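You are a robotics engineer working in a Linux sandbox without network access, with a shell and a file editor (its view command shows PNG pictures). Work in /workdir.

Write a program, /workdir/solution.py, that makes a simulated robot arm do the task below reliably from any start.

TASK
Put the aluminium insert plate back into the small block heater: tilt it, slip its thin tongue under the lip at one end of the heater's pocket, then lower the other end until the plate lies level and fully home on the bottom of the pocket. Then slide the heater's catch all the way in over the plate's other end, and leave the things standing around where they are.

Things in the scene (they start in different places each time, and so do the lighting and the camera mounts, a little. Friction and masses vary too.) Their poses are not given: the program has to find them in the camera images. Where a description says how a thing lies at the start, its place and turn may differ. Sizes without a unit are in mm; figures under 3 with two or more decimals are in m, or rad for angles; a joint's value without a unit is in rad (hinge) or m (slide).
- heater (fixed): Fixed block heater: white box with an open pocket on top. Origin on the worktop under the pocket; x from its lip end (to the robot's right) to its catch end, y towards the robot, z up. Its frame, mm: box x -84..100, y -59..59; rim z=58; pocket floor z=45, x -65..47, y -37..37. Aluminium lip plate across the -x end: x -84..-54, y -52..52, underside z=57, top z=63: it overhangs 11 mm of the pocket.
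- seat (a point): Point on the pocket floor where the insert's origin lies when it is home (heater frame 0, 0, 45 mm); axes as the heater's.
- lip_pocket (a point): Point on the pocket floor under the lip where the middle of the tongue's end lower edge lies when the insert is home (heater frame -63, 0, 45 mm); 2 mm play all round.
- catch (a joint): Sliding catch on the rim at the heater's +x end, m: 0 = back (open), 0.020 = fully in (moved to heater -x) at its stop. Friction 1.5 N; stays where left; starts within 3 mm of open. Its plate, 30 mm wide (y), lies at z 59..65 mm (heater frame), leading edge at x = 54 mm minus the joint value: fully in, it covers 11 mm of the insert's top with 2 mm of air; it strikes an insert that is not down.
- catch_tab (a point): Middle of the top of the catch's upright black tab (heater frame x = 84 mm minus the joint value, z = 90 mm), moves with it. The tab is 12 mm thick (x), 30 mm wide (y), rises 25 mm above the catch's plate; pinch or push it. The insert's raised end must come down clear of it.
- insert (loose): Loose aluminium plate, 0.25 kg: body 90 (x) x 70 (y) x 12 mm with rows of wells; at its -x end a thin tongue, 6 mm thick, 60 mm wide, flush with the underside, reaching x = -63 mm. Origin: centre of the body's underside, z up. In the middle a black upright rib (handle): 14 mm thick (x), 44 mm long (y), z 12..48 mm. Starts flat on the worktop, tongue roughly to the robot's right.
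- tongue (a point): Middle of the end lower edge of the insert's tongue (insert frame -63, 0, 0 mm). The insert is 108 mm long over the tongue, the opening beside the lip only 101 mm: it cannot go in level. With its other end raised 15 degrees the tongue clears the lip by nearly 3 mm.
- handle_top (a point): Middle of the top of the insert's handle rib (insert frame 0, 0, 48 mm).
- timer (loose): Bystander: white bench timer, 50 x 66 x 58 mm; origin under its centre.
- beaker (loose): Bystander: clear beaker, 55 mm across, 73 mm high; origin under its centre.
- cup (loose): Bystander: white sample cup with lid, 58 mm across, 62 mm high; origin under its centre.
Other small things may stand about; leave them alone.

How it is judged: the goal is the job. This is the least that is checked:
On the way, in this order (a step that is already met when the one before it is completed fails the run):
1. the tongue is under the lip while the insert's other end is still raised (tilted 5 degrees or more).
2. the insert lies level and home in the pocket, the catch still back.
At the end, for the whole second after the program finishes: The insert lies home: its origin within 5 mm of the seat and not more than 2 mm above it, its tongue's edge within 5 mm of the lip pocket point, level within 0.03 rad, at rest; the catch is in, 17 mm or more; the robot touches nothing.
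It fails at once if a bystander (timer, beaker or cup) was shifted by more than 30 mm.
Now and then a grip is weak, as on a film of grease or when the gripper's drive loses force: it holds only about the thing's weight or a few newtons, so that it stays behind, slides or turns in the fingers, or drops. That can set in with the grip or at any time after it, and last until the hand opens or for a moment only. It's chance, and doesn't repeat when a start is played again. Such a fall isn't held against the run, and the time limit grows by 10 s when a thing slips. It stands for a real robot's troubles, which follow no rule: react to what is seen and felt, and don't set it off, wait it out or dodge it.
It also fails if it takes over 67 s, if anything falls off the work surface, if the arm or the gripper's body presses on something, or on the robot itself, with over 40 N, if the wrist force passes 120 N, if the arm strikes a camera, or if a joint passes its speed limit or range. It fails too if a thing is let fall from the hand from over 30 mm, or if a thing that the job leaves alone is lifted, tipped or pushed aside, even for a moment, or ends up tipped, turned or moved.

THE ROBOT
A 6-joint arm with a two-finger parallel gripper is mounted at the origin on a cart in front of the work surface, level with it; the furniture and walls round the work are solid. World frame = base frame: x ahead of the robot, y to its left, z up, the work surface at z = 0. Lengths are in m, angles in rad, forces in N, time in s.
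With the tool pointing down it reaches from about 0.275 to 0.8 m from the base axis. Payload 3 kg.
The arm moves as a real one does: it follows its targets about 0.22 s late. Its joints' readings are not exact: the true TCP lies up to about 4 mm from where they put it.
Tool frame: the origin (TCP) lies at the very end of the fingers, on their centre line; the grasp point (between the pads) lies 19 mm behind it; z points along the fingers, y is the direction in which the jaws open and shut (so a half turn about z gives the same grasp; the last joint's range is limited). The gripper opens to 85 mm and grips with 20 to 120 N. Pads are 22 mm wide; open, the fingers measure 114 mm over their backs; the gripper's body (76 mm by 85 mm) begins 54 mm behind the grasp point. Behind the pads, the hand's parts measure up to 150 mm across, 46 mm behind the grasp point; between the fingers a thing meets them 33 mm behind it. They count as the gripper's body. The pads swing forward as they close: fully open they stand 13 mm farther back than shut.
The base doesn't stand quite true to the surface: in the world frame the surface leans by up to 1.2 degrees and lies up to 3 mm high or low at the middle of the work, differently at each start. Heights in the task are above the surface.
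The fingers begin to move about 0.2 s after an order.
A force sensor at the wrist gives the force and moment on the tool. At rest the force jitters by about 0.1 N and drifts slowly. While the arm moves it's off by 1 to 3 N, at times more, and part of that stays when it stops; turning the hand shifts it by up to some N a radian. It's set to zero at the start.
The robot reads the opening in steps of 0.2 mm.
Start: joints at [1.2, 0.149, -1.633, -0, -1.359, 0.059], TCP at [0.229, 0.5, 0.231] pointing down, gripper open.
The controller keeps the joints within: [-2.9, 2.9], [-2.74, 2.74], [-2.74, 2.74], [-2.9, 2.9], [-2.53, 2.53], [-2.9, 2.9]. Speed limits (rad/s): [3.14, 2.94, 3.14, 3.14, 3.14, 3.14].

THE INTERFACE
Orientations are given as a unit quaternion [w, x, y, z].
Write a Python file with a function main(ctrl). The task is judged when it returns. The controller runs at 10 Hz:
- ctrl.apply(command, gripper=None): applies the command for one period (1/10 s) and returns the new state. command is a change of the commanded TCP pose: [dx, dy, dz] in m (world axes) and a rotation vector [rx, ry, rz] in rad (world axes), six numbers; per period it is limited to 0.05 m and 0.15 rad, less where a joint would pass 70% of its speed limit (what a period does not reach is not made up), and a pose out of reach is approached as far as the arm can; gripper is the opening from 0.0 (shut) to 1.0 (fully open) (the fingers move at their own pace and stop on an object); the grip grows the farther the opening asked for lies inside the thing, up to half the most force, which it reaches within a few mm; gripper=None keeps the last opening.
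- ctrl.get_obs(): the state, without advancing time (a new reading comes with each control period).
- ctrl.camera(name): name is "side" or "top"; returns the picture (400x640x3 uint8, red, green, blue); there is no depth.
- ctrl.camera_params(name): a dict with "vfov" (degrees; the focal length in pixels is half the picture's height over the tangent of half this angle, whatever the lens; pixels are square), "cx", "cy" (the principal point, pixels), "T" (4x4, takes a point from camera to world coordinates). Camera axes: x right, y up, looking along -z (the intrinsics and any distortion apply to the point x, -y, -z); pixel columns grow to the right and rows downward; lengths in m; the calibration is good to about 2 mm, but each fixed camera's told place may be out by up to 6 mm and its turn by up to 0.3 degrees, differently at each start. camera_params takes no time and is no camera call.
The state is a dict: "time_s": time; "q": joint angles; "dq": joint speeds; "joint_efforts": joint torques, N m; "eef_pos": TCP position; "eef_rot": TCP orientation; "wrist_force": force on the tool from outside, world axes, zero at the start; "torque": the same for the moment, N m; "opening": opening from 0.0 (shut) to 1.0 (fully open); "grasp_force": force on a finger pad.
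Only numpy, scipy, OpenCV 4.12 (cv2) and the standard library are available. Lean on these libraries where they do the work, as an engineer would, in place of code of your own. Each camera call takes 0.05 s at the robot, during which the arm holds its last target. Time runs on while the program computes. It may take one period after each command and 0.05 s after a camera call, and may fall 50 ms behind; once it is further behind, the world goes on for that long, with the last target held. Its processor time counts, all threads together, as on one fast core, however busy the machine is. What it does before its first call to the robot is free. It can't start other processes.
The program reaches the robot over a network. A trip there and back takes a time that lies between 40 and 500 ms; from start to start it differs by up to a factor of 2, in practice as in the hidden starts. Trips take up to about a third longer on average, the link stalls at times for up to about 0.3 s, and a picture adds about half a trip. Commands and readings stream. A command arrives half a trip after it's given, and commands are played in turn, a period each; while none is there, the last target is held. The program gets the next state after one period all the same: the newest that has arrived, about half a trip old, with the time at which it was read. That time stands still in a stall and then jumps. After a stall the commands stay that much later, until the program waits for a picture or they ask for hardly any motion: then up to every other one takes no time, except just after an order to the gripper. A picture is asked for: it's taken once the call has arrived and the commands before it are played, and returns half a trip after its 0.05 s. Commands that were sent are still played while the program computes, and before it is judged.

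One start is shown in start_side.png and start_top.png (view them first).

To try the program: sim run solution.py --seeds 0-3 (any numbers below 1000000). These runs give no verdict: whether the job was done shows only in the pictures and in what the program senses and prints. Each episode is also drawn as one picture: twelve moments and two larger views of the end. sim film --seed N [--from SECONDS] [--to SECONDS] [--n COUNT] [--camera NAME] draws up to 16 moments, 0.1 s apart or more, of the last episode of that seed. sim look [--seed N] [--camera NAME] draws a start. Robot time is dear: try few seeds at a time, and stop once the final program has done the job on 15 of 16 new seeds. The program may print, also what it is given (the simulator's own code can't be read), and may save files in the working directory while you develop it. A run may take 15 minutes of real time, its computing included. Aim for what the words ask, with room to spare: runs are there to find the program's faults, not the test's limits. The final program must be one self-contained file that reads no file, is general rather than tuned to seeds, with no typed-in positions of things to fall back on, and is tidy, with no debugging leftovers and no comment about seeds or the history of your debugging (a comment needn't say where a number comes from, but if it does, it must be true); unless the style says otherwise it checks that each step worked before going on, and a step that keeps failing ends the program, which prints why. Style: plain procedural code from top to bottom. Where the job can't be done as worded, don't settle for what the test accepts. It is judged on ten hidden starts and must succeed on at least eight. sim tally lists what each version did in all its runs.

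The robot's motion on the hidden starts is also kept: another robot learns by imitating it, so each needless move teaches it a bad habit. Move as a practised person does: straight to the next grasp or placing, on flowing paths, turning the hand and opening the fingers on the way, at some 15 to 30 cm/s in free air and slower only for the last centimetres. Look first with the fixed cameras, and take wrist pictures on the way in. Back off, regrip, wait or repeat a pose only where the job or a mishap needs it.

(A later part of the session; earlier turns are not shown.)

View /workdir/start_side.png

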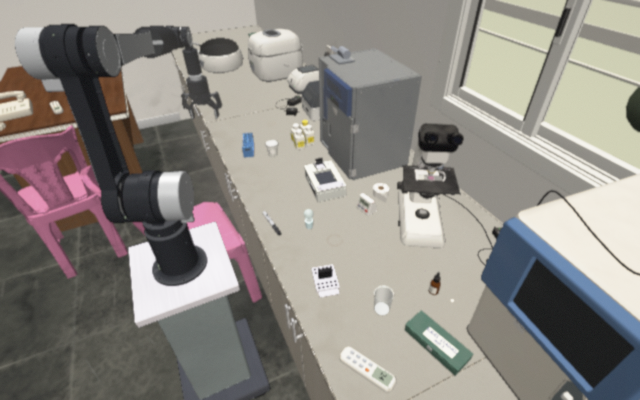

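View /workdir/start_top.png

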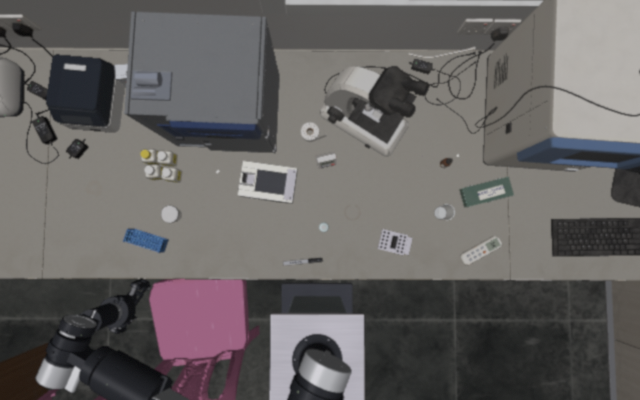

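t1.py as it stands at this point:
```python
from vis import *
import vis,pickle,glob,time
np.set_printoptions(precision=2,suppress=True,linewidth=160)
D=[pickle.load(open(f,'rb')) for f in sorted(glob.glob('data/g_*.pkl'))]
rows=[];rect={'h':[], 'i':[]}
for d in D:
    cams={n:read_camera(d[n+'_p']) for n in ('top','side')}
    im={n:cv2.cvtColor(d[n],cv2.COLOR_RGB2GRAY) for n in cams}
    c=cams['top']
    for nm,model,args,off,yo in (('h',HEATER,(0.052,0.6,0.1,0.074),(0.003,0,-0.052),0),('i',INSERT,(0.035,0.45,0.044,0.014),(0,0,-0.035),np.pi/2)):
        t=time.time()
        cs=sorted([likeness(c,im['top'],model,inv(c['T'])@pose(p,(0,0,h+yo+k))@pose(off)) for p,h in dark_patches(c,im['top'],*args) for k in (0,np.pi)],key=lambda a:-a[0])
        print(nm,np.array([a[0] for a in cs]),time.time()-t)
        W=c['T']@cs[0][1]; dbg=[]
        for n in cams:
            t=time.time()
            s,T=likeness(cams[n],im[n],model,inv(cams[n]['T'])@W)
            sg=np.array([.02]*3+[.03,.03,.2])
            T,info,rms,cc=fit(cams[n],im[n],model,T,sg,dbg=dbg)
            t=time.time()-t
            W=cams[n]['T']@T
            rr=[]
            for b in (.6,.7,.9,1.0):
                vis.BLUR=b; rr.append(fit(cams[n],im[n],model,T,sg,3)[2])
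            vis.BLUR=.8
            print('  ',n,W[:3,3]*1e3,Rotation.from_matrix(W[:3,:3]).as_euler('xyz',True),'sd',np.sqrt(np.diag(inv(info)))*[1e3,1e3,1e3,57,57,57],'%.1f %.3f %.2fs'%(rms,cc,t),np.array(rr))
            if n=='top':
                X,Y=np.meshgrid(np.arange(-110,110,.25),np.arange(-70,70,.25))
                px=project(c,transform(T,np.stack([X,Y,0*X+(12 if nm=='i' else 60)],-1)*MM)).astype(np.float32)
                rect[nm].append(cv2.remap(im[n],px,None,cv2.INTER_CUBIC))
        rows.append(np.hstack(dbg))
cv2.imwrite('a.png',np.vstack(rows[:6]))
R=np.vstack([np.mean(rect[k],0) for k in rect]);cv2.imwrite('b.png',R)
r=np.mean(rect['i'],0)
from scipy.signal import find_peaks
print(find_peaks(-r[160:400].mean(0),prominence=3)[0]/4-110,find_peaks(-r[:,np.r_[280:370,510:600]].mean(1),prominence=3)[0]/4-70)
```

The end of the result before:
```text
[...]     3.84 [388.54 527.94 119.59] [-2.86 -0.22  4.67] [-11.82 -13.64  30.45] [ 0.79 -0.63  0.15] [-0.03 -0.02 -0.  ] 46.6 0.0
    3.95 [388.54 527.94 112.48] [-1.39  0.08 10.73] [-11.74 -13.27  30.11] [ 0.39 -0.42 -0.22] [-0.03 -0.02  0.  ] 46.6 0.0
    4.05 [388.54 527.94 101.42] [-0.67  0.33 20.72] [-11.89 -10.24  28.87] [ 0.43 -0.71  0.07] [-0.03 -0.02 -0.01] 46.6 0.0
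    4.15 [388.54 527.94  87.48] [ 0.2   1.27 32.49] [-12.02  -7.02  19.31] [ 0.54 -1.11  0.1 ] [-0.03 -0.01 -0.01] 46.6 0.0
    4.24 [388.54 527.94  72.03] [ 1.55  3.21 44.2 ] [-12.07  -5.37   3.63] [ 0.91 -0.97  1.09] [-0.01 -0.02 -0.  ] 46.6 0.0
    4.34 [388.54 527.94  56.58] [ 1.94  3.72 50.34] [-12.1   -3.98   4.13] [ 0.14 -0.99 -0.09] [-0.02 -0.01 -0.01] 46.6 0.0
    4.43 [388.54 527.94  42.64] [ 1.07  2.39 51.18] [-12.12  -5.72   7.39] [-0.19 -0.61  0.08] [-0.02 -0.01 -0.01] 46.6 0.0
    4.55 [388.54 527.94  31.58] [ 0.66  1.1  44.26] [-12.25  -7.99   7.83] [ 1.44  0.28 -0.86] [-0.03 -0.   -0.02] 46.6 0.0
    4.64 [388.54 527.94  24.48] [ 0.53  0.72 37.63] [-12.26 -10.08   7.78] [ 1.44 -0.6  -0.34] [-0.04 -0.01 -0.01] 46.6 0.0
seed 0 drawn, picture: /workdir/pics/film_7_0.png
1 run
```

```bash
cd /workdir; cat > p1.py <<'E'
"""Put the insert plate into the block heater, tongue first, and slide the catch in over it.

Drawn models of the heater and the insert are fitted to both cameras' pictures. One more
picture, of the held insert just above the pocket, takes out what is left of the cameras' and
the arm's errors. The pocket's floor, its end wall and the catch's stop are found by touch.
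"""
import cv2
import numpy as np
from scipy.optimize import least_squares
from scipy.signal import convolve
from scipy.spatial.transform import Rotation

MM = 1e-3
DEG = np.pi / 180
PERIOD = 0.1

# Pictures
PICTURE_SIZE = np.array([640, 400])
FINE = 6                    # oversampling of the drawn models
BLUR = 0.8                  # the cameras' blur, pixels
GAMMA = 1.6                 # makes brightness about linear across blurred edges
FREE = 1e4                  # spread of a coordinate about which nothing is said


class Failure(Exception):
    """A step that cannot be made to work."""


# ---------------------------------------------------------------- poses

def pose(xyz=(0, 0, 0), rotvec=(0, 0, 0)):
    T = np.eye(4)
    T[:3, :3] = cv2.Rodrigues(np.array(rotvec, float))[0]
    T[:3, 3] = xyz
    return T


def shift(x=0.0, y=0.0, z=0.0):
    """A translation given in mm."""
    return pose(np.array([x, y, z]) * MM)


def from_vec(v):
    return pose(v[:3], v[3:])


def to_vec(T):
    return np.concatenate([T[:3, 3], cv2.Rodrigues(T[:3, :3])[0].ravel()])


def small_vec(T):
    """Like to_vec for a pose near the identity, and smooth there."""
    return np.array([*T[:3, 3], (T[2, 1] - T[1, 2]) / 2, (T[0, 2] - T[2, 0]) / 2, (T[1, 0] - T[0, 1]) / 2])


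def inv(T):
    return np.linalg.inv(T)


def transform(T, points):
    return np.asarray(points) @ T[:3, :3].T + T[:3, 3]


def spread(mm, degrees):
    """Standard deviations of a pose's six coordinates."""
    return np.concatenate([np.broadcast_to(mm, 3) * MM, np.broadcast_to(degrees, 3) * DEG])


# ---------------------------------------------------------------- models

def box(name, shade, x, y, z):
    """The four sides and the top of a box (mm), each as (corners, normal, paint, usual shade).

    Shades are relative to the worktop's. A dark box looks the same from all sides.
    """
    (x0, x1), (y0, y1), (z0, z1) = x, y, z
    ring = [(x0, y0), (x1, y0), (x1, y1), (x0, y1), (x0, y0)]
    normals = [(0, -1, 0), (1, 0, 0), (0, 1, 0), (-1, 0, 0)]
    sides = [([(*a, z0), (*b, z0), (*b, z1), (*a, z1)], n, (name, n) if shade > 0.3 else name, 0.6 * shade)
             for a, b, n in zip(ring, ring[1:], normals)]
    return sides + [([(*a, z1) for a in ring[:4]], (0, 0, 1), name, shade)]


def disc(name, shade, x, y, z, radius):
    rim = [(x + radius * np.cos(a), y + radius * np.sin(a), z) for a in np.arange(8) * np.pi / 4]
    return [(rim, (0, 0, 1), name, shade)]


def pack(faces, marks):
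    """A model from faces listed bottom to top. The marks are the paints whose pattern identifies it."""
    shades = {"worktop": 1.0} | {paint: shade for _, _, paint, shade in faces}
    ends = np.cumsum([len(face[0]) for face in faces])
    return {"points": np.vstack([face[0] for face in faces]) * MM,
            "starts": np.r_[0, ends[:-1]], "ends": ends,
            "normals": np.array([face[1] for face in faces], float),
            "paints": [list(shades).index(face[2]) for face in faces],
            "marks": [list(shades).index(paint) for paint in marks],
            "shades": np.array(list(shades.values()))}


def insert_model():
    faces = box("plate", 1.5, (-63, -45), (-30, 30), (0, 6)) + box("plate", 1.5, (-45, 45), (-35, 35), (0, 12))
    for x in (-36, -22, 22, 36):
        for y in (-26, -13, 0, 13, 26):
            faces += disc("well", 0.5, x, y, 12, 4)
    return pack(faces + box("rib", 0.1, (-7, 7), (-22, 22), (12, 48)), ["plate", "well"])


def heater_model(catch=1.5):
    walls = [((-84, 100), (37, 59)), ((-84, -65), (-37, 37)), ((-84, 100), (-59, -37)), ((47, 100), (-37, 37))]
    walls = [box("case", 1.8, x, y, (45, 58)) for x, y in walls]
    faces = box("floor", 0.3, (-65, 47), (-37, 37), (45, 45))[4:]
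    faces += [wall[inner] for inner, wall in enumerate(walls)]
    faces += box("case", 1.8, (-84, 100), (-59, 59), (5, 58))[:4] + [wall[4] for wall in walls]
    faces += box("panel", 0.3, (-74, 82), (59, 60), (12, 40))[2:3]
    faces += box("lip", 1.5, (-84, -54), (-52, 52), (57, 63))
    for side in (-1, 1):
        faces += disc("screw", 0.9, -77, 45 * side, 63, 3)
        faces += box("rail", 0.3, (52, 100), sorted((17 * side, 22 * side)), (58, 64))
    faces += box("catch", 1.5, (54 - catch, 92 - catch), (-15, 15), (59, 65))
    return pack(faces + box("tab", 0.1, (78 - catch, 90 - catch), (-15, 15), (65, 90)), ["case", "floor", "tab"])


INSERT = insert_model()
HEATER = heater_model()


# ---------------------------------------------------------------- fitting models to pictures

def take_picture(ctrl, name):
    """A grey picture with its camera, whose frame T has x right, y down and z ahead."""
    params = ctrl.camera_params(name)
    grey = cv2.cvtColor(ctrl.camera(name), cv2.COLOR_RGB2GRAY).astype(np.float32)
    return {"name": name, "image": 255 * (grey / 255) ** GAMMA, "clear": np.ones(grey.shape, np.uint8),
            "f": grey.shape[0] / 2 / np.tan(params["vfov"] * DEG / 2), "c": np.array([params["cx"], params["cy"]]),
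            "T": np.array(params["T"]) @ np.diag([1.0, -1, -1, 1])}


def project(view, T, points):
    p = transform(inv(view["T"]) @ T, points)
    return view["c"] + view["f"] * p[..., :2] / p[..., 2:]


def point_at_height(view, pixel, z):
    ray = view["T"][:3, :3] @ np.r_[(pixel - view["c"]) / view["f"], 1]
    return view["T"][:3, 3] + ray * (z - view["T"][2, 3]) / ray[2]


def mask_hand(view, hand, opening):
    """Leave the pixels that the gripper covers out of all fits to this picture."""
    sections = [(14, opening / 2 + 13, 2), (15, opening / 2 + 17, -35), (24, 70, -65), (24, 70, -110)]
    for section in [*zip(sections, sections[1:]), [(42, 46, -73), (42, 46, -300)]]:
        corners = [(x * i, y * j, z) for x, y, z in section for i in (-1, 1) for j in (-1, 1)]
        pixels = np.rint(project(view, hand, np.array(corners) * MM)).astype(np.int32)
        cv2.fillConvexPoly(view["clear"], cv2.convexHull(pixels), 0)


def window(view, model, T, margin):
    """The rows and columns of the picture round the model."""
    pixels = project(view, T, model["points"])
    low = np.clip(pixels.min(0) - margin, 0, PICTURE_SIZE - 3 * margin).astype(int)
    high = np.clip(pixels.max(0) + margin + 1, low + 3 * margin, PICTURE_SIZE).astype(int)
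    return slice(low[1], high[1]), slice(low[0], high[0])


def draw(view, model, T, area):
    """Oversampled map of the paints that a window shows with the model at pose T."""
    rows, columns = area
    pixels = (project(view, T, model["points"]) - (columns.start, rows.start) + 0.5) * FINE - 0.5
    pixels = np.rint(pixels * 16).astype(np.int32)
    eye = transform(inv(T), view["T"][:3, 3])
    facing = np.sum(model["normals"] * (eye - model["points"][model["starts"]]), 1) > 0
    paints = np.zeros(np.array(view["image"][area].shape) * FINE, np.uint8)
    for i in np.flatnonzero(facing):
        cv2.fillConvexPoly(paints, pixels[model["starts"][i]:model["ends"][i]], model["paints"][i], shift=4)
    return paints


def soften(fine):
    """An oversampled map as the camera would show it."""
    small = cv2.resize(fine, None, fx=1 / FINE, fy=1 / FINE, interpolation=cv2.INTER_AREA)
    return cv2.GaussianBlur(small.astype(np.float32), (0, 0), BLUR)


def coverage(paints, paint):
    return soften(cv2.compare(paints, paint, cv2.CMP_EQ)) / 255


def shade(paints, shades, backdrop):
    """The picture that a map of paints gives; the first shade scales the backdrop."""
    table = np.resize(np.rint(np.r_[0, shades[1:]] / 2), 256).astype(np.uint8)
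    return 2 * soften(cv2.LUT(paints, table)) + coverage(paints, 0) * backdrop * shades[0]


def correlation(a, b):
    return float(np.corrcoef(a, b)[0, 1]) if len(a) > 20 and a.std() > 0 and b.std() > 0 else 0.0


def search(view, model, T, reach):
    """Slide the model up to reach pixels across the picture: its best correlation and its pose there."""
    area = window(view, model, T, reach + 2)
    inner = np.s_[reach:-reach, reach:-reach]
    paints = draw(view, model, T, area)
    drawn = shade(paints, 100 * model["shades"], 1).astype(np.float32)
    mask = (coverage(paints, 0) < 0.9) * view["clear"][area]
    scores = cv2.matchTemplate(view["image"][area], drawn[inner], cv2.TM_CCOEFF_NORMED, mask=mask[inner])
    _, score, _, at = cv2.minMaxLoc(np.nan_to_num(scores, posinf=0, neginf=0))
    depth = (inv(view["T"]) @ T)[2, 3]
    return score, pose(view["T"][:3, :2] @ (np.array(at) - reach) * depth / view["f"]) @ T


def fit(view, model, guess, sigma, rounds=6, before=None):
    """Adjust the model's pose and shades to the picture, from a guess that is good to sigma.

    An earlier picture, before, shows what lies behind the model; without it that is plain worktop.
    Gives the pose, what the picture alone says about it (info, pull) and how alike the two look.
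    """
    area = window(view, model, guess, 7)
    seen, clear = view["image"][area], view["clear"][area] > 0
    backdrop = 1 if before is None else before[area] / np.median(before[area])
    nudges = spread(1, 1.5)
    trust = np.ones(seen.shape)
    T = guess
    for _ in range(rounds):
        paints = draw(view, model, T, area)
        cover = np.stack([coverage(paints, k) for k in range(len(model["shades"]))], -1)
        use = cv2.dilate((cover[..., 0] < 0.5).astype(np.uint8), np.ones((5, 5))) > 0
        cover[..., 0] *= backdrop
        A, weights = cover[use], (trust * clear)[use]
        usual = np.minimum(model["shades"] * np.median(seen), 255)
        shades = np.linalg.solve(A.T * weights @ A + 0.05 * np.eye(len(usual)), A.T * weights @ seen[use] + 0.05 * usual)
        shades = np.clip(shades, 0, 400)
        drawn = cover @ shades
        noise = max(1.5 * np.median(np.r_[3, np.abs(seen - drawn)[use & clear]]), 3)
        trust = 1 / (1 + ((seen - drawn) / (3 * noise)) ** 2)
        J = np.stack([(shade(draw(view, model, T @ from_vec(d), area), shades, backdrop)
                       - shade(draw(view, model, T @ from_vec(-d), area), shades, backdrop))[use]
                      for d in np.diag(nudges)], 1) / (2 * nudges)
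        weights = (trust * clear)[use] / (3 * noise) ** 2
        info, pull = J.T * weights @ J, J.T * weights @ (seen - drawn)[use]
        change = np.linalg.solve(info + np.diag(sigma ** -2), pull + to_vec(inv(T) @ guess) / sigma ** 2)
        T = T @ from_vec(change)
    marked = clear & (cover[..., model["marks"]].sum(-1) > 0.95)
    return {"T": T, "info": info, "pull": pull - info @ change,
            "likeness": correlation(seen[use & clear], drawn[use & clear]),
            "pattern": correlation(seen[marked], (cover @ model["shades"])[marked])}


def dark_patches(view, z, length, width):
    """Place and heading of the dark patches of about this size (mm), at height z, within the arm's reach."""
    size = int(width * MM * view["f"] / view["T"][2, 3] + 8) | 1
    around = cv2.morphologyEx(view["image"], cv2.MORPH_CLOSE, np.ones((size, size)))
    for darkness in (0.15, 0.25, 0.4):
        dark = (view["image"] < darkness * around).astype(np.uint8)
        dark = cv2.morphologyEx(dark, cv2.MORPH_OPEN, cv2.getStructuringElement(cv2.MORPH_CROSS, (3, 3)))
        for contour in cv2.findContours(dark, cv2.RETR_LIST, cv2.CHAIN_APPROX_SIMPLE)[0]:
            a, b, c = (point_at_height(view, p, z * MM) for p in cv2.boxPoints(cv2.minAreaRect(contour))[:3])
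            short, long = sorted([(b - a) / MM, (c - b) / MM], key=np.linalg.norm)
            centre = (a + c) / 2
            if (0.6 < np.linalg.norm(long) / length < 1.5 and 0.4 < np.linalg.norm(short) / width < 2
                    and centre[0] > 0.2 and np.hypot(*centre[:2]) < 0.8):
                yield pose(centre, (0, 0, np.arctan2(long[1], long[0])))


def find_from_above(view, model, guesses, sigma):
    """The fit of the guess that shows the model's pattern, or None."""
    ranked = sorted((search(view, model, T, 3) for T in guesses), key=lambda found: -found[0])
    fits = []
    for _, T in ranked[:14]:
        fits.append(fit(view, model, T, sigma))
        if fits[-1]["pattern"] > 0.75:
            break
    best = max(fits, key=lambda found: found["pattern"], default=None)
    if best is None or best["pattern"] < 0.6:
        return None
    if model is INSERT:
        # Wells and rib look the same after a half turn; only the tongue tells the ends apart.
        turned = fit(view, model, best["T"] @ pose(rotvec=(0, 0, np.pi)), sigma, 2)
        best = min(best, turned, key=lambda found: tongue_mismatch(view, found["T"]))
    return best


def brightness(view, T, xs, ys, z):
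    """The picture's values on a grid of points (mm) in the frame T."""
    points = np.array([[(x, y, z) for y in ys] for x in xs]) * MM
    return cv2.remap(view["image"], project(view, T, points).astype(np.float32), None, cv2.INTER_LINEAR)


def tongue_mismatch(view, insert):
    """How far the place where the tongue should be differs from the plate's bare metal."""
    metal = np.percentile(brightness(view, insert, range(-42, 43, 2), range(-32, 33, 2), 12), 90)
    return np.mean(np.abs(brightness(view, insert, (-58, -55, -52), range(-24, 25, 4), 6) - metal))


def find_heater(top):
    guesses = [patch @ pose(rotvec=(0, 0, turn)) @ shift(x=3, z=-52)
               for patch in dark_patches(top, 52, 101, 74) for turn in (0, np.pi)]
    return find_from_above(top, HEATER, guesses, spread(10, (1, 1, 10)))


def find_insert(top, sigma):
    guesses = [patch @ pose(rotvec=(0, 0, turn * DEG)) @ shift(z=-35)
               for patch in dark_patches(top, 35, 44, 14) for turn in (82, 90, 98)]
    return find_from_above(top, INSERT, guesses, sigma)


# ---------------------------------------------------------------- the scene: poses and facts about them

def chain(poses, names):
    T = np.eye(4)
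    for name in names:
        T = T @ poses[name]
    return T


def add_fact(scene, frame, thing, T, sigma):
    """Note that thing lies at T in frame. Both are chains of pose names; the empty chain is the world."""
    covariance = np.diag(sigma ** 2) if sigma.ndim == 1 else sigma
    scene["facts"][frame, thing] = inv(T), inv(np.linalg.cholesky(covariance))


def add_pose(scene, kind, T, sigma=None):
    """A new unknown pose that starts at T and, if sigma is given, is known to lie near it. Gives its name."""
    name = f"{kind} {len(scene['poses'])}" if kind in scene["poses"] else kind
    scene["poses"][name] = T
    if sigma is not None:
        add_fact(scene, (), (name,), T, sigma)
    return name


def add_sighting(scene, view, thing, found):
    """Note a fit as a fact. Its distance from the camera, read from apparent size, counts for little."""
    covariance = inv(found["info"] + np.diag(spread(30, 10) ** -2))
    T = inv(view["T"]) @ found["T"] @ from_vec(covariance @ found["pull"])
    sight = np.r_[inv(T)[:3, 3], 0, 0, 0]
    covariance += np.outer(sight, sight) * 0.03 ** 2 + np.diag(spread(0.25, (1, 1, 0.1)) ** 2)
    add_fact(scene, (view["name"],), thing, T, covariance)


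def solve(scene):
    """Bring all poses into the best agreement with all facts; gives the remaining misfit (chi squared)."""
    def moved(x):
        return {name: T @ from_vec(1e-3 * v) for (name, T), v in zip(scene["poses"].items(), x.reshape(-1, 6))}

    def misfits(x):
        poses = moved(x)
        return np.concatenate([weight @ small_vec(undo @ inv(chain(poses, frame)) @ chain(poses, thing))
                               for (frame, thing), (undo, weight) in scene["facts"].items()])

    result = least_squares(misfits, np.zeros(6 * len(scene["poses"])), x_scale=100, ftol=1e-2, max_nfev=6)
    scene["poses"] = moved(result.x)
    return 2 * result.cost


def survey(ctrl):
    """Find the heater and the insert on the worktop. Gives the scene and the name of the insert's pose."""
    top, side = take_picture(ctrl, "top"), take_picture(ctrl, "side")
    scene = {"poses": {}, "facts": {}, "before": {"top": top["image"], "side": side["image"]}}
    add_pose(scene, "top", top["T"], spread(3, 0.15))
    add_pose(scene, "side", side["T"], spread(3, 0.15))
    things = [("heater", HEATER, find_heater(top)), ("insert", INSERT, find_insert(top, spread(10, (1, 1, 10))))]
    for name, _, found in things:
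        if found is None:
            raise Failure(f"the {name} is not to be seen")
    worktop = pose(np.mean([found["T"][:3, 3] for _, _, found in things], 0) * (1, 1, 0))
    add_pose(scene, "worktop", worktop, spread(2, 0.6))
    for name, model, found in things:
        flat = pose([*found["T"][:2, 3], 0], (0, 0, np.arctan2(found["T"][1, 0], found["T"][0, 0])))
        add_pose(scene, name, flat)
        add_fact(scene, ("worktop",), (name,), inv(worktop) @ flat, spread((FREE, FREE, 0.1), (0.02, 0.02, FREE)))
        add_sighting(scene, top, (name,), found)
        aslant = fit(side, model, search(side, model, flat, 7)[1], spread(10, 1))
        if aslant["likeness"] > 0.75:
            add_sighting(scene, side, (name,), aslant)
        print("DBG", name, [round(f[k], 3) for f in (found, aslant) for k in ("likeness", "pattern")])
    scene["misfit"] = solve(scene)
    print("DBG survey", scene["misfit"], *[f"\n   {k} {fmt(scene['poses'][k])}" for k in ("heater", "insert")])
    return scene, "insert"


def fmt(T): return np.round(np.r_[T[:3, 3] / MM, Rotation.from_matrix(T[:3, :3]).as_euler("xyz", True)], 1).tolist()  # DBG
E
cat > t3.py <<'E'
from p1 import *
import pickle,glob,time
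class C:
    def __init__(s,d): s.d=d
    def camera(s,n): return s.d[n]
    def camera_params(s,n): return s.d[n+'_p']
D=[pickle.load(open(f,'rb')) for f in sorted(glob.glob('data/g_*.pkl'))]
for d in D:
    t=time.time();survey(C(d));print(time.time()-t)
out=[]
for f in sorted(glob.glob('pics/look_*.png')):
    im=cv2.imread(f)
    if f.endswith('look_1.png'): continue
    top=take_picture(C({'top':im[...,::-1].copy(),'top_p':D[0]['top_p']}),'top')
    t=time.time();h=find_heater(top);i=find_insert(top,spread(10,(1,1,10)))
    print(f,'%.2f'%(time.time()-t),fmt(h['T']),'%.2f'%h['pattern'],i and (fmt(i['T']),'%.2f %.0f %.0f'%(i['pattern'],tongue_mismatch(top,i['T']),tongue_mismatch(top,i['T']@pose(rotvec=(0,0,np.pi))))))
E
for s in $(seq 18 45); do sim look --seed $s --camera top; done >/dev/null; OMP_NUM_THREADS=1 python3 t3.py
```

```text
Traceback (most recent call last):
  File "/workdir/t3.py", line 9, in <module>
    t=time.time();survey(C(d));print(time.time()-t)
                  ~~~~~~^^^^^^
  File "/workdir/p1.py", line 364, in survey
    raise Failure(f"the {name} is not to be seen")
p1.Failure: the insert is not to be seen
```

```bash
cd /workdir; cat > t4.py <<'E'
exec(open('t3.py').read().split('for d in D:')[0])
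for d in D:
    top=take_picture(C(d),'top')
    g=[patch @ pose(rotvec=(0, 0, turn * DEG)) @ shift(z=-35) for patch in dark_patches(top, 35, 44, 14) for turn in (82, 90, 98)]
    print(len(g))
    for s,T in sorted((search(top,INSERT,T,3) for T in g),key=lambda a:-a[0])[:6]:
        f=fit(top,INSERT,T,spread(10,(1,1,10)));print(round(s,2),fmt(T),fmt(f['T']),round(f['likeness'],2),round(f['pattern'],2))
E
python3 t4.py
```

```text
30
0.83 [340.3, 8.6, -0.0, 0.0, 0.0, 6.5] [339.9, 8.8, 12.0, -0.5, 1.5, 5.8] 0.82 -0.16
0.82 [340.3, 8.6, -0.0, 0.0, 0.0, -1.5] [339.9, 8.2, 14.4, -0.6, 2.0, 5.6] 0.82 -0.32
0.8 [340.3, 8.6, -0.0, 0.0, 0.0, 14.5] [339.4, 9.1, 8.2, -0.5, 1.8, 6.1] 0.83 -0.2
0.78 [387.8, 526.2, 0.0, 0.0, 0.0, 70.6] [388.4, 529.9, -6.2, -0.4, -0.6, 72.3] 0.81 0.14
0.78 [387.7, 525.8, 0.0, 0.0, 0.0, 72.8] [388.7, 527.9, -0.3, -0.3, -1.1, 72.4] 0.81 0.14
0.77 [387.8, 526.2, 0.0, 0.0, 0.0, 78.6] [389.2, 524.9, 8.3, -0.1, -0.8, 72.7] 0.81 0.15
24
0.95 [463.6, -168.9, -0.0, 0.0, 0.0, 55.3] [462.6, -169.3, -1.6, 0.2, -0.0, 57.2] 0.99 0.98
0.95 [462.4, -168.1, -0.0, 0.0, 0.0, 55.3] [462.6, -169.3, -0.7, -0.1, 0.1, 57.3] 0.99 0.98
0.88 [462.4, -168.1, -0.0, 0.0, 0.0, 63.3] [462.7, -169.9, -5.2, -0.5, 0.1, 57.4] 0.99 0.98
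0.87 [463.6, -168.9, -0.0, 0.0, 0.0, 63.3] [462.6, -169.3, -1.1, 0.0, 0.0, 57.3] 0.99 0.98
0.82 [336.5, 3.0, -0.0, 0.0, 0.0, -1.6] [336.1, 2.3, 11.0, -1.0, 1.6, 6.4] 0.8 -0.25
0.82 [336.5, 3.0, -0.0, 0.0, 0.0, 6.4] [335.8, 2.2, 1.2, -1.3, 1.1, 6.5] 0.81 -0.23
33
0.93 [515.3, -181.5, -0.0, 0.0, 0.0, 62.2] [515.0, -183.2, -1.7, 0.1, 1.3, 64.7] 0.98 0.98
0.93 [515.3, -181.5, -0.0, 0.0, 0.0, 62.2] [515.0, -183.2, -1.9, 0.0, 1.3, 64.7] 0.98 0.98
0.93 [513.9, -182.5, -0.1, 0.0, 0.0, 62.2] [515.0, -183.6, -4.8, 0.3, 1.3, 64.7] 0.98 0.98
0.89 [513.9, -182.5, -0.1, 0.0, 0.0, 70.2] [514.9, -183.6, -4.5, 0.5, 1.3, 64.7] 0.98 0.98
0.89 [515.3, -181.5, -0.0, 0.0, 0.0, 70.2] [514.9, -183.6, -4.2, 0.4, 1.3, 64.7] 0.98 0.98
0.89 [515.3, -181.5, -0.0, 0.0, 0.0, 70.2] [514.9, -183.3, -2.3, 0.2, 1.3, 64.7] 0.98 0.98
33
0.94 [513.9, 272.2, -0.0, 0.0, 0.0, 51.8] [514.4, 274.8, -2.7, 1.0, -2.5, 53.5] 0.99 0.98
0.93 [513.4, 272.1, -0.0, 0.0, 0.0, 51.8] [514.2, 274.2, 0.2, 1.1, -2.1, 53.7] 0.99 0.98
0.91 [513.0, 274.9, 0.1, 0.0, 0.0, 49.8] [514.1, 274.1, 0.9, 1.3, -2.2, 53.6] 0.99 0.98
0.91 [513.0, 274.9, 0.1, 0.0, 0.0, 57.8] [514.2, 273.9, 1.8, 1.1, -2.1, 53.7] 0.99 0.98
0.87 [513.9, 272.2, -0.0, 0.0, 0.0, 59.8] [514.1, 273.5, 3.7, 1.2, -2.1, 53.6] 0.99 0.98
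0.86 [513.4, 272.1, -0.0, 0.0, 0.0, 59.8] [514.1, 273.9, 2.1, 1.5, -2.3, 53.6] 0.99 0.98
```

```bash
cd /workdir; python3 - <<'E'
s=open('p1.py').read()
s=s.replace("def search(view, model, T, reach):","def search(view, model, T, reach, marks_only=False):")
s=s.replace('''    mask = (coverage(paints, 0) < 0.9) * view["clear"][area]
''','''    wanted = sum(coverage(paints, k) for k in model["marks"]) > 0.9 if marks_only else coverage(paints, 0) < 0.9
    mask = wanted * view["clear"][area]
''')
s=s.replace("search(view, model, T, 3) for","search(view, model, T, 1, marks_only=True) for").replace("ranked[:14]","ranked[:6]").replace('["pattern"] > 0.75','["pattern"] > 0.85')
open('p1.py','w').write(s)
E
sed -i 's/INSERT,T,3)/INSERT,T,1,True)/' t4.py; python3 t4.py | head -14;  OMP_NUM_THREADS=1 python3 t3.py
```

```text
30
0.53 [761.1, 226.4, -0.3, 0.0, 0.0, 0.0] [754.7, 227.0, 5.4, -0.4, 0.1, -0.7] 0.69 0.48
0.5 [761.1, 226.4, -0.3, 0.0, 0.0, -8.0] [755.2, 225.2, 5.4, -0.0, 0.7, -5.3] 0.65 0.5
0.48 [761.1, 226.4, -0.3, 0.0, 0.0, 8.0] [755.9, 226.6, 8.0, -0.3, 0.4, 5.1] 0.6 0.48
0.42 [744.1, -232.5, -0.2, 0.0, 0.0, 0.0] [738.5, -232.2, 0.3, 0.1, -0.1, -0.6] 0.43 0.36
0.4 [744.1, -229.0, -0.2, 0.0, 0.0, -8.0] [739.8, -226.8, 0.5, 0.1, -0.1, -9.3] 0.41 0.36
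0.39 [744.1, -236.0, -0.3, 0.0, 0.0, 8.0] [738.9, -236.3, 1.1, 0.1, -0.1, 9.0] 0.39 0.34
24
0.92 [463.6, -168.9, -0.0, 0.0, 0.0, 55.3] [462.6, -169.3, -1.6, 0.2, -0.0, 57.2] 0.99 0.98
0.91 [462.4, -168.1, -0.0, 0.0, 0.0, 55.3] [462.6, -169.3, -0.7, -0.1, 0.1, 57.3] 0.99 0.98
0.68 [462.4, -168.1, -0.0, 0.0, 0.0, 63.3] [462.7, -169.9, -5.2, -0.5, 0.1, 57.4] 0.99 0.98
0.66 [463.6, -168.9, -0.0, 0.0, 0.0, 63.3] [462.6, -169.3, -1.1, 0.0, 0.0, 57.3] 0.99 0.98
0.58 [467.0, -172.5, 0.2, 0.0, 0.0, 47.3] [462.6, -169.1, 0.6, 0.0, 0.1, 57.3] 0.99 0.98
0.56 [465.8, -171.7, 0.2, 0.0, 0.0, 47.3] [462.7, -170.0, -6.1, -0.4, 0.2, 57.3] 0.99 0.98
Traceback (most recent call last):
  File "/workdir/t3.py", line 9, in <module>
    t=time.time();survey(C(d));print(time.time()-t)
                  ~~~~~~^^^^^^
  File "/workdir/p1.py", line 365, in survey
    raise Failure(f"the {name} is not to be seen")
p1.Failure: the insert is not to be seen
```

```bash
cd /workdir; cat > t4.py <<'E'
exec(open('t3.py').read().split('for d in D:')[0])
top=take_picture(C(D[0]),'top')
np.set_printoptions(linewidth=200)
print(top['image'][184:204,230:248].astype(int))
for patch in dark_patches(top, 35, 44, 14):
    print(fmt(patch),[round(search(top,INSERT,patch @ pose(rotvec=(0, 0, turn * DEG)) @ shift(z=-35),1,True)[0],2) for turn in (82,90,98,270)])
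E
python3 t4.py
```

```text
[[110 111 109 106 111 125 138 142 142 138 144 156 167 172 172 177 181 167]
 [139 146 143 139 146 161 177 182 189 189 191 194 188 159 128 151 184 159]
 [172 171 174 184 185 179 168 168 182 196 201 201 192 147  99 129 181 170]
 [166 129 140 177 179 143 109  99 125 159 185 201 199 172 135 152 191 192]
 [161 111 118 163 153  82  40  34  51  88 146 194 201 186 159 159 181 182]
 [179 149 148 174 147  61  15  11  13  42 112 184 199 177 129 118 153 161]
 [189 168 156 167 144  63  17  10   9  29 101 179 198 177 132 122 159 171]
 [178 144 114 135 140  72  21  11   9  25  91 170 199 194 172 161 181 194]
 [174 147 114 138 147  82  26  12  10  20  76 151 196 199 181 157 168 191]
 [189 179 159 167 153  84  27  12  10  17  64 140 194 198 163 112 134 182]
 [195 186 159 156 151  95  33  13  10  14  54 129 194 201 171 129 144 186]
 [179 171 120 119 149 119  46  14  10  11  45 120 191 204 195 174 171 192]
 [172 178 138 135 164 142  57  15  10  10  35 111 189 205 195 164 147 172]
 [189 198 178 166 177 149  65  17  11   8  30 103 184 202 182 129 109 149]
 [184 196 170 138 149 147  74  23  12  10  26  93 171 199 184 146 134 166]
 [147 179 148 103 128 147  91  40  23  20  35  87 159 198 199 181 161 177]
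 [147 184 166 133 149 167 133  99  74  67  87 127 174 201 202 171 129 147]
 [177 199 189 164 168 189 188 174 149 143 163 186 201 204 201 166 114 135]
 [168 191 179 134 135 182 202 204 198 196 201 205 205 204 199 179 152 163]
 [127 174 171 120 122 174 201 204 202 202 204 205 202 191 175 163 159 166]]
[249.2, 581.1, 35.0, 0.0, 0.0, -75.9] [0.02, 0.05, 0.07, 0.22]
[574.0, 294.5, 35.0, 0.0, 0.0, -172.1] [0.02, 0.28, 0.0, 0.91]
[387.7, 522.4, 35.0, 0.0, 0.0, -17.2] [0.27, 0.24, 0.21, -0.14]
[575.6, 294.9, 35.0, 0.0, 0.0, -167.9] [0.16, 0.23, -0.04, 0.84]
[340.3, 8.6, 35.0, 0.0, 0.0, -83.5] [-0.11, -0.15, -0.12, -0.01]
[387.9, 522.8, 35.0, 0.0, 0.0, -19.4] [0.25, 0.24, 0.2, -0.15]
[457.1, -97.4, 35.0, 0.0, 0.0, -18.6] [-0.18, -0.16, -0.17, 0.11]
[574.2, 294.4, 35.0, 0.0, 0.0, -171.1] [0.01, 0.29, -0.01, 0.92]
[747.6, -232.5, 35.0, 0.0, 0.0, -90.0] [0.4, 0.42, 0.39, -0.03]
[764.6, 229.9, 35.0, 0.0, 0.0, -90.0] [0.5, 0.53, 0.48, 0.57]
```

```bash
cd /workdir; sed -i 's/for turn in (82, 90, 98)/for turn in (83, 90, 97, -83, -90, -97)/; s/pose(rotvec=(0, 0, np.pi)), sigma, 2)/pose(rotvec=(0, 0, np.pi)), sigma, 3)/' p1.py; OMP_NUM_THREADS=1 python3 t3.py
```

```text
DBG heater [0.996, 0.999, 0.992, 0.998]
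DBG insert [0.984, 0.981, 0.973, 0.852]
DBG survey 15.254866547299628 
   heater [430.2, -171.0, -2.5, 0.5, -0.6, 73.2] 
   insert [572.3, 295.2, 2.7, 0.2, -0.8, 99.3]
0.40529298782348633
DBG heater [0.993, 0.998, 0.989, 0.999]
DBG insert [0.988, 0.983, 0.974, 0.963]
DBG survey 8.102396000752636 
   heater [517.6, 150.4, -0.3, -0.5, 0.1, 92.8] 
   insert [462.7, -168.5, -0.1, -0.5, -0.2, 57.1]
0.37026262283325195
DBG heater [0.994, 0.999, 0.953, 0.997]
DBG insert [0.984, 0.98, 0.977, 0.95]
DBG survey 14.58763587923642 
   heater [601.8, 190.5, -1.5, 0.4, 0.0, 105.5] 
   insert [520.5, -187.8, 0.0, 0.3, 0.3, 64.8]
0.4250333309173584
DBG heater [0.996, 0.999, 0.992, 0.998]
DBG insert [0.985, 0.976, 0.972, 0.822]
DBG survey 12.755078644249235 
   heater [392.5, -290.7, -4.3, 0.3, -0.9, 76.0] 
   insert [513.9, 273.5, 4.9, 0.6, -0.7, 53.7]
0.4412665367126465
pics/look_10.png 0.27 [567.7, 319.2, 2.0, 0.7, -1.3, 104.0] 1.00 ([632.8, -282.3, -2.6, -0.6, 1.5, 77.7], '0.99 12 36')
pics/look_11.png 0.21 [610.5, -203.7, 6.3, 0.2, -0.3, 75.0] 1.00 ([491.8, 178.6, -0.5, 0.2, -0.3, 74.1], '0.98 2 29')
pics/look_12.png 0.26 [556.2, 40.3, -22.5, 0.4, -2.1, 85.2] 1.00 ([594.7, -214.0, 0.0, -0.2, 0.3, 117.4], '0.97 8 30')
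pics/look_13.png 0.21 [583.6, -292.9, 0.9, 0.4, 1.0, 86.6] 1.00 ([481.5, 119.8, 0.4, -0.3, -1.2, 83.2], '0.98 2 31')
pics/look_14.png 0.28 [568.5, 178.9, -17.5, 1.0, 1.6, 76.2] 1.00 ([479.3, -150.7, -13.0, 0.7, 0.9, 99.7], '0.98 6 47')
pics/look_15.png 0.23 [528.3, 254.3, -22.6, 2.3, -1.1, 76.3] 1.00 ([500.2, -12.1, -18.3, 0.1, -0.2, 99.3], '0.98 8 45')
pics/look_16.png 0.22 [533.8, 212.8, -1.6, 0.4, -0.6, 92.1] 1.00 ([455.6, -72.2, -13.3, 0.1, -0.2, 106.7], '0.99 5 41')
pics/look_17.png 0.27 [519.9, -140.2, -24.1, 1.1, -1.0, 74.7] 1.00 ([543.3, 265.8, -5.3, 1.1, -1.0, 51.9], '0.98 8 16')
pics/look_18.png 0.26 [514.4, 291.5, -23.7, 0.5, -0.8, 94.7] 1.00 ([565.7, -216.1, -10.5, 0.4, 1.0, 124.1], '0.98 7 34')
pics/look_19.png 0.27 [502.6, -27.6, -22.1, 1.4, -2.6, 75.4] 1.00 ([507.2, 398.2, -14.8, 0.4, -2.6, 81.2], '0.98 13 63')
pics/look_2.png 0.25 [508.1, -102.6, -19.2, 1.3, 1.0, 84.7] 1.00 ([563.0, 253.0, -14.1, -1.0, -1.3, 74.2], '0.98 10 27')
pics/look_20.png 0.27 [523.6, 306.9, -0.2, 0.6, -0.7, 90.6] 1.00 ([572.2, -306.3, -2.8, -1.2, 0.7, 60.7], '0.98 5 61')
pics/look_21.png 0.19 [465.6, -306.9, -29.2, 1.6, 0.0, 84.6] 1.00 ([509.7, 80.9, -10.6, -0.6, -1.7, 82.3], '0.98 6 25')
pics/look_22.png 0.24 [453.6, -220.7, -14.6, 0.2, 1.3, 97.8] 1.00 ([587.0, 158.6, -5.3, -0.6, -0.8, 71.2], '0.98 2 45')
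pics/look_23.png 0.28 [557.7, 228.1, -22.9, 1.5, -1.9, 83.1] 1.00 ([641.0, -75.3, -5.8, -0.4, -0.9, 64.1], '0.97 7 26')
pics/look_24.png 0.29 [454.7, -150.8, -2.4, 2.7, -1.0, 75.6] 1.00 ([468.3, 156.9, -2.6, -0.5, -1.6, 131.0], '0.97 6 46')
pics/look_25.png 0.28 [405.3, -213.7, -15.8, 0.1, 1.1, 82.1] 1.00 ([495.0, 171.2, -10.9, 0.2, -1.1, 74.0], '0.99 15 43')
pics/look_26.png 0.25 [460.5, -272.0, -21.5, -0.1, 0.2, 92.5] 1.00 ([658.2, 351.2, -9.2, -0.2, -1.1, 61.3], '0.98 8 28')
pics/look_27.png 0.30 [581.3, 241.5, -1.8, 1.4, 0.0, 89.0] 1.00 ([574.3, -308.4, -5.7, 0.9, -0.2, 75.9], '0.96 11 22')
pics/look_28.png 0.29 [547.9, 173.5, -8.8, 2.2, -0.8, 84.4] 1.00 ([401.5, -201.9, -12.6, 1.1, -0.4, 84.1], '0.99 9 48')
pics/look_29.png 0.26 [573.5, 256.4, -16.9, 1.1, 1.0, 82.1] 1.00 ([426.1, -245.8, -1.9, -0.2, 1.5, 71.7], '0.99 6 33')
pics/look_3.png 0.25 [510.8, 281.9, 10.8, 0.2, -2.4, 81.9] 1.00 ([533.3, -6.4, 4.7, -1.5, -0.7, 124.2], '0.98 7 34')
pics/look_30.png 0.19 [527.9, -154.7, -7.7, 1.1, -1.4, 97.1] 1.00 ([612.2, 272.8, -5.7, -1.4, -2.0, 88.7], '0.99 10 52')
pics/look_31.png 0.25 [537.0, 112.0, -10.7, 1.5, 0.0, 105.2] 1.00 ([610.5, -71.1, -3.6, -1.0, -0.2, 111.8], '0.99 9 35')
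pics/look_32.png 0.25 [422.8, -182.8, -6.0, 1.8, 1.3, 87.1] 1.00 ([495.5, 177.6, -1.4, 0.1, -0.5, 93.4], '0.98 12 29')
pics/look_33.png 0.27 [461.0, 83.9, -12.5, 1.8, 0.8, 96.3] 1.00 ([478.8, -276.1, -5.6, 0.1, -0.2, 70.0], '0.98 10 44')
pics/look_34.png 0.24 [448.4, -155.6, 3.7, 0.7, 0.8, 94.6] 1.00 ([551.3, 187.7, -1.6, 0.7, 0.0, 86.9], '0.98 7 20')
pics/look_35.png 0.24 [505.9, 261.5, -20.9, 0.1, -0.4, 84.4] 1.00 ([601.5, -183.6, -5.0, -1.3, 0.6, 64.4], '0.99 8 53')
pics/look_36.png 0.24 [478.8, 228.8, 1.7, -1.7, 0.1, 73.4] 1.00 ([491.4, -227.9, 4.4, 0.5, 1.6, 79.4], '0.98 8 31')
pics/look_37.png 0.22 [502.2, -94.2, -12.6, 1.3, -0.9, 101.1] 1.00 ([627.4, 125.4, -3.3, 0.8, -0.7, 71.6], '0.98 5 59')
pics/look_38.png 0.21 [563.0, -125.2, -12.4, 1.3, 0.2, 95.3] 1.00 ([461.0, 169.3, -2.8, 1.0, -0.5, 76.2], '0.98 13 33')
pics/look_39.png 0.25 [512.8, -291.7, -22.3, -2.5, 0.3, 103.1] 1.00 ([439.4, 231.6, -4.1, -0.6, -2.0, 72.5], '0.99 7 45')
pics/look_4.png 0.28 [526.8, -177.7, -18.0, 1.9, -0.6, 101.7] 1.00 ([513.3, 231.1, -9.0, -0.2, -2.2, 86.6], '0.99 8 63')
pics/look_40.png 0.26 [553.7, -274.7, -12.3, -0.6, 0.8, 106.9] 1.00 ([600.8, 192.7, -7.6, -1.0, -1.3, 81.6], '0.97 2 22')
pics/look_41.png 0.30 [562.4, -121.7, -13.6, 0.9, -1.2, 101.7] 1.00 ([474.6, 166.7, -1.8, 0.8, -1.2, 70.4], '0.99 12 56')
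pics/look_5.png 0.28 [443.9, 218.1, -20.2, 1.5, -0.5, 99.0] 1.00 ([599.5, -211.7, -10.2, 1.2, 0.9, 133.3], '0.98 4 34')
pics/look_6.png 0.25 [490.9, -283.8, -26.5, 0.6, -1.7, 79.8] 1.00 ([468.8, 205.9, -6.0, -0.0, -1.7, 106.4], '0.98 15 49')
pics/look_7.png 0.32 [557.0, -254.7, -3.1, 0.2, -0.1, 73.4] 1.00 ([397.1, 337.8, -6.2, 0.7, -1.8, 97.9], '0.98 12 35')
pics/look_8.png 0.28 [579.4, 222.7, -26.8, 1.5, -1.7, 77.6] 1.00 ([581.2, -135.7, -8.6, -0.4, 0.3, 56.1], '0.97 13 57')
pics/look_9.png 0.19 [425.4, 271.7, -7.9, -1.3, -1.4, 82.9] 1.00 ([593.6, -29.8, -2.9, -1.5, -0.6, 59.7], '0.98 2 48')
```

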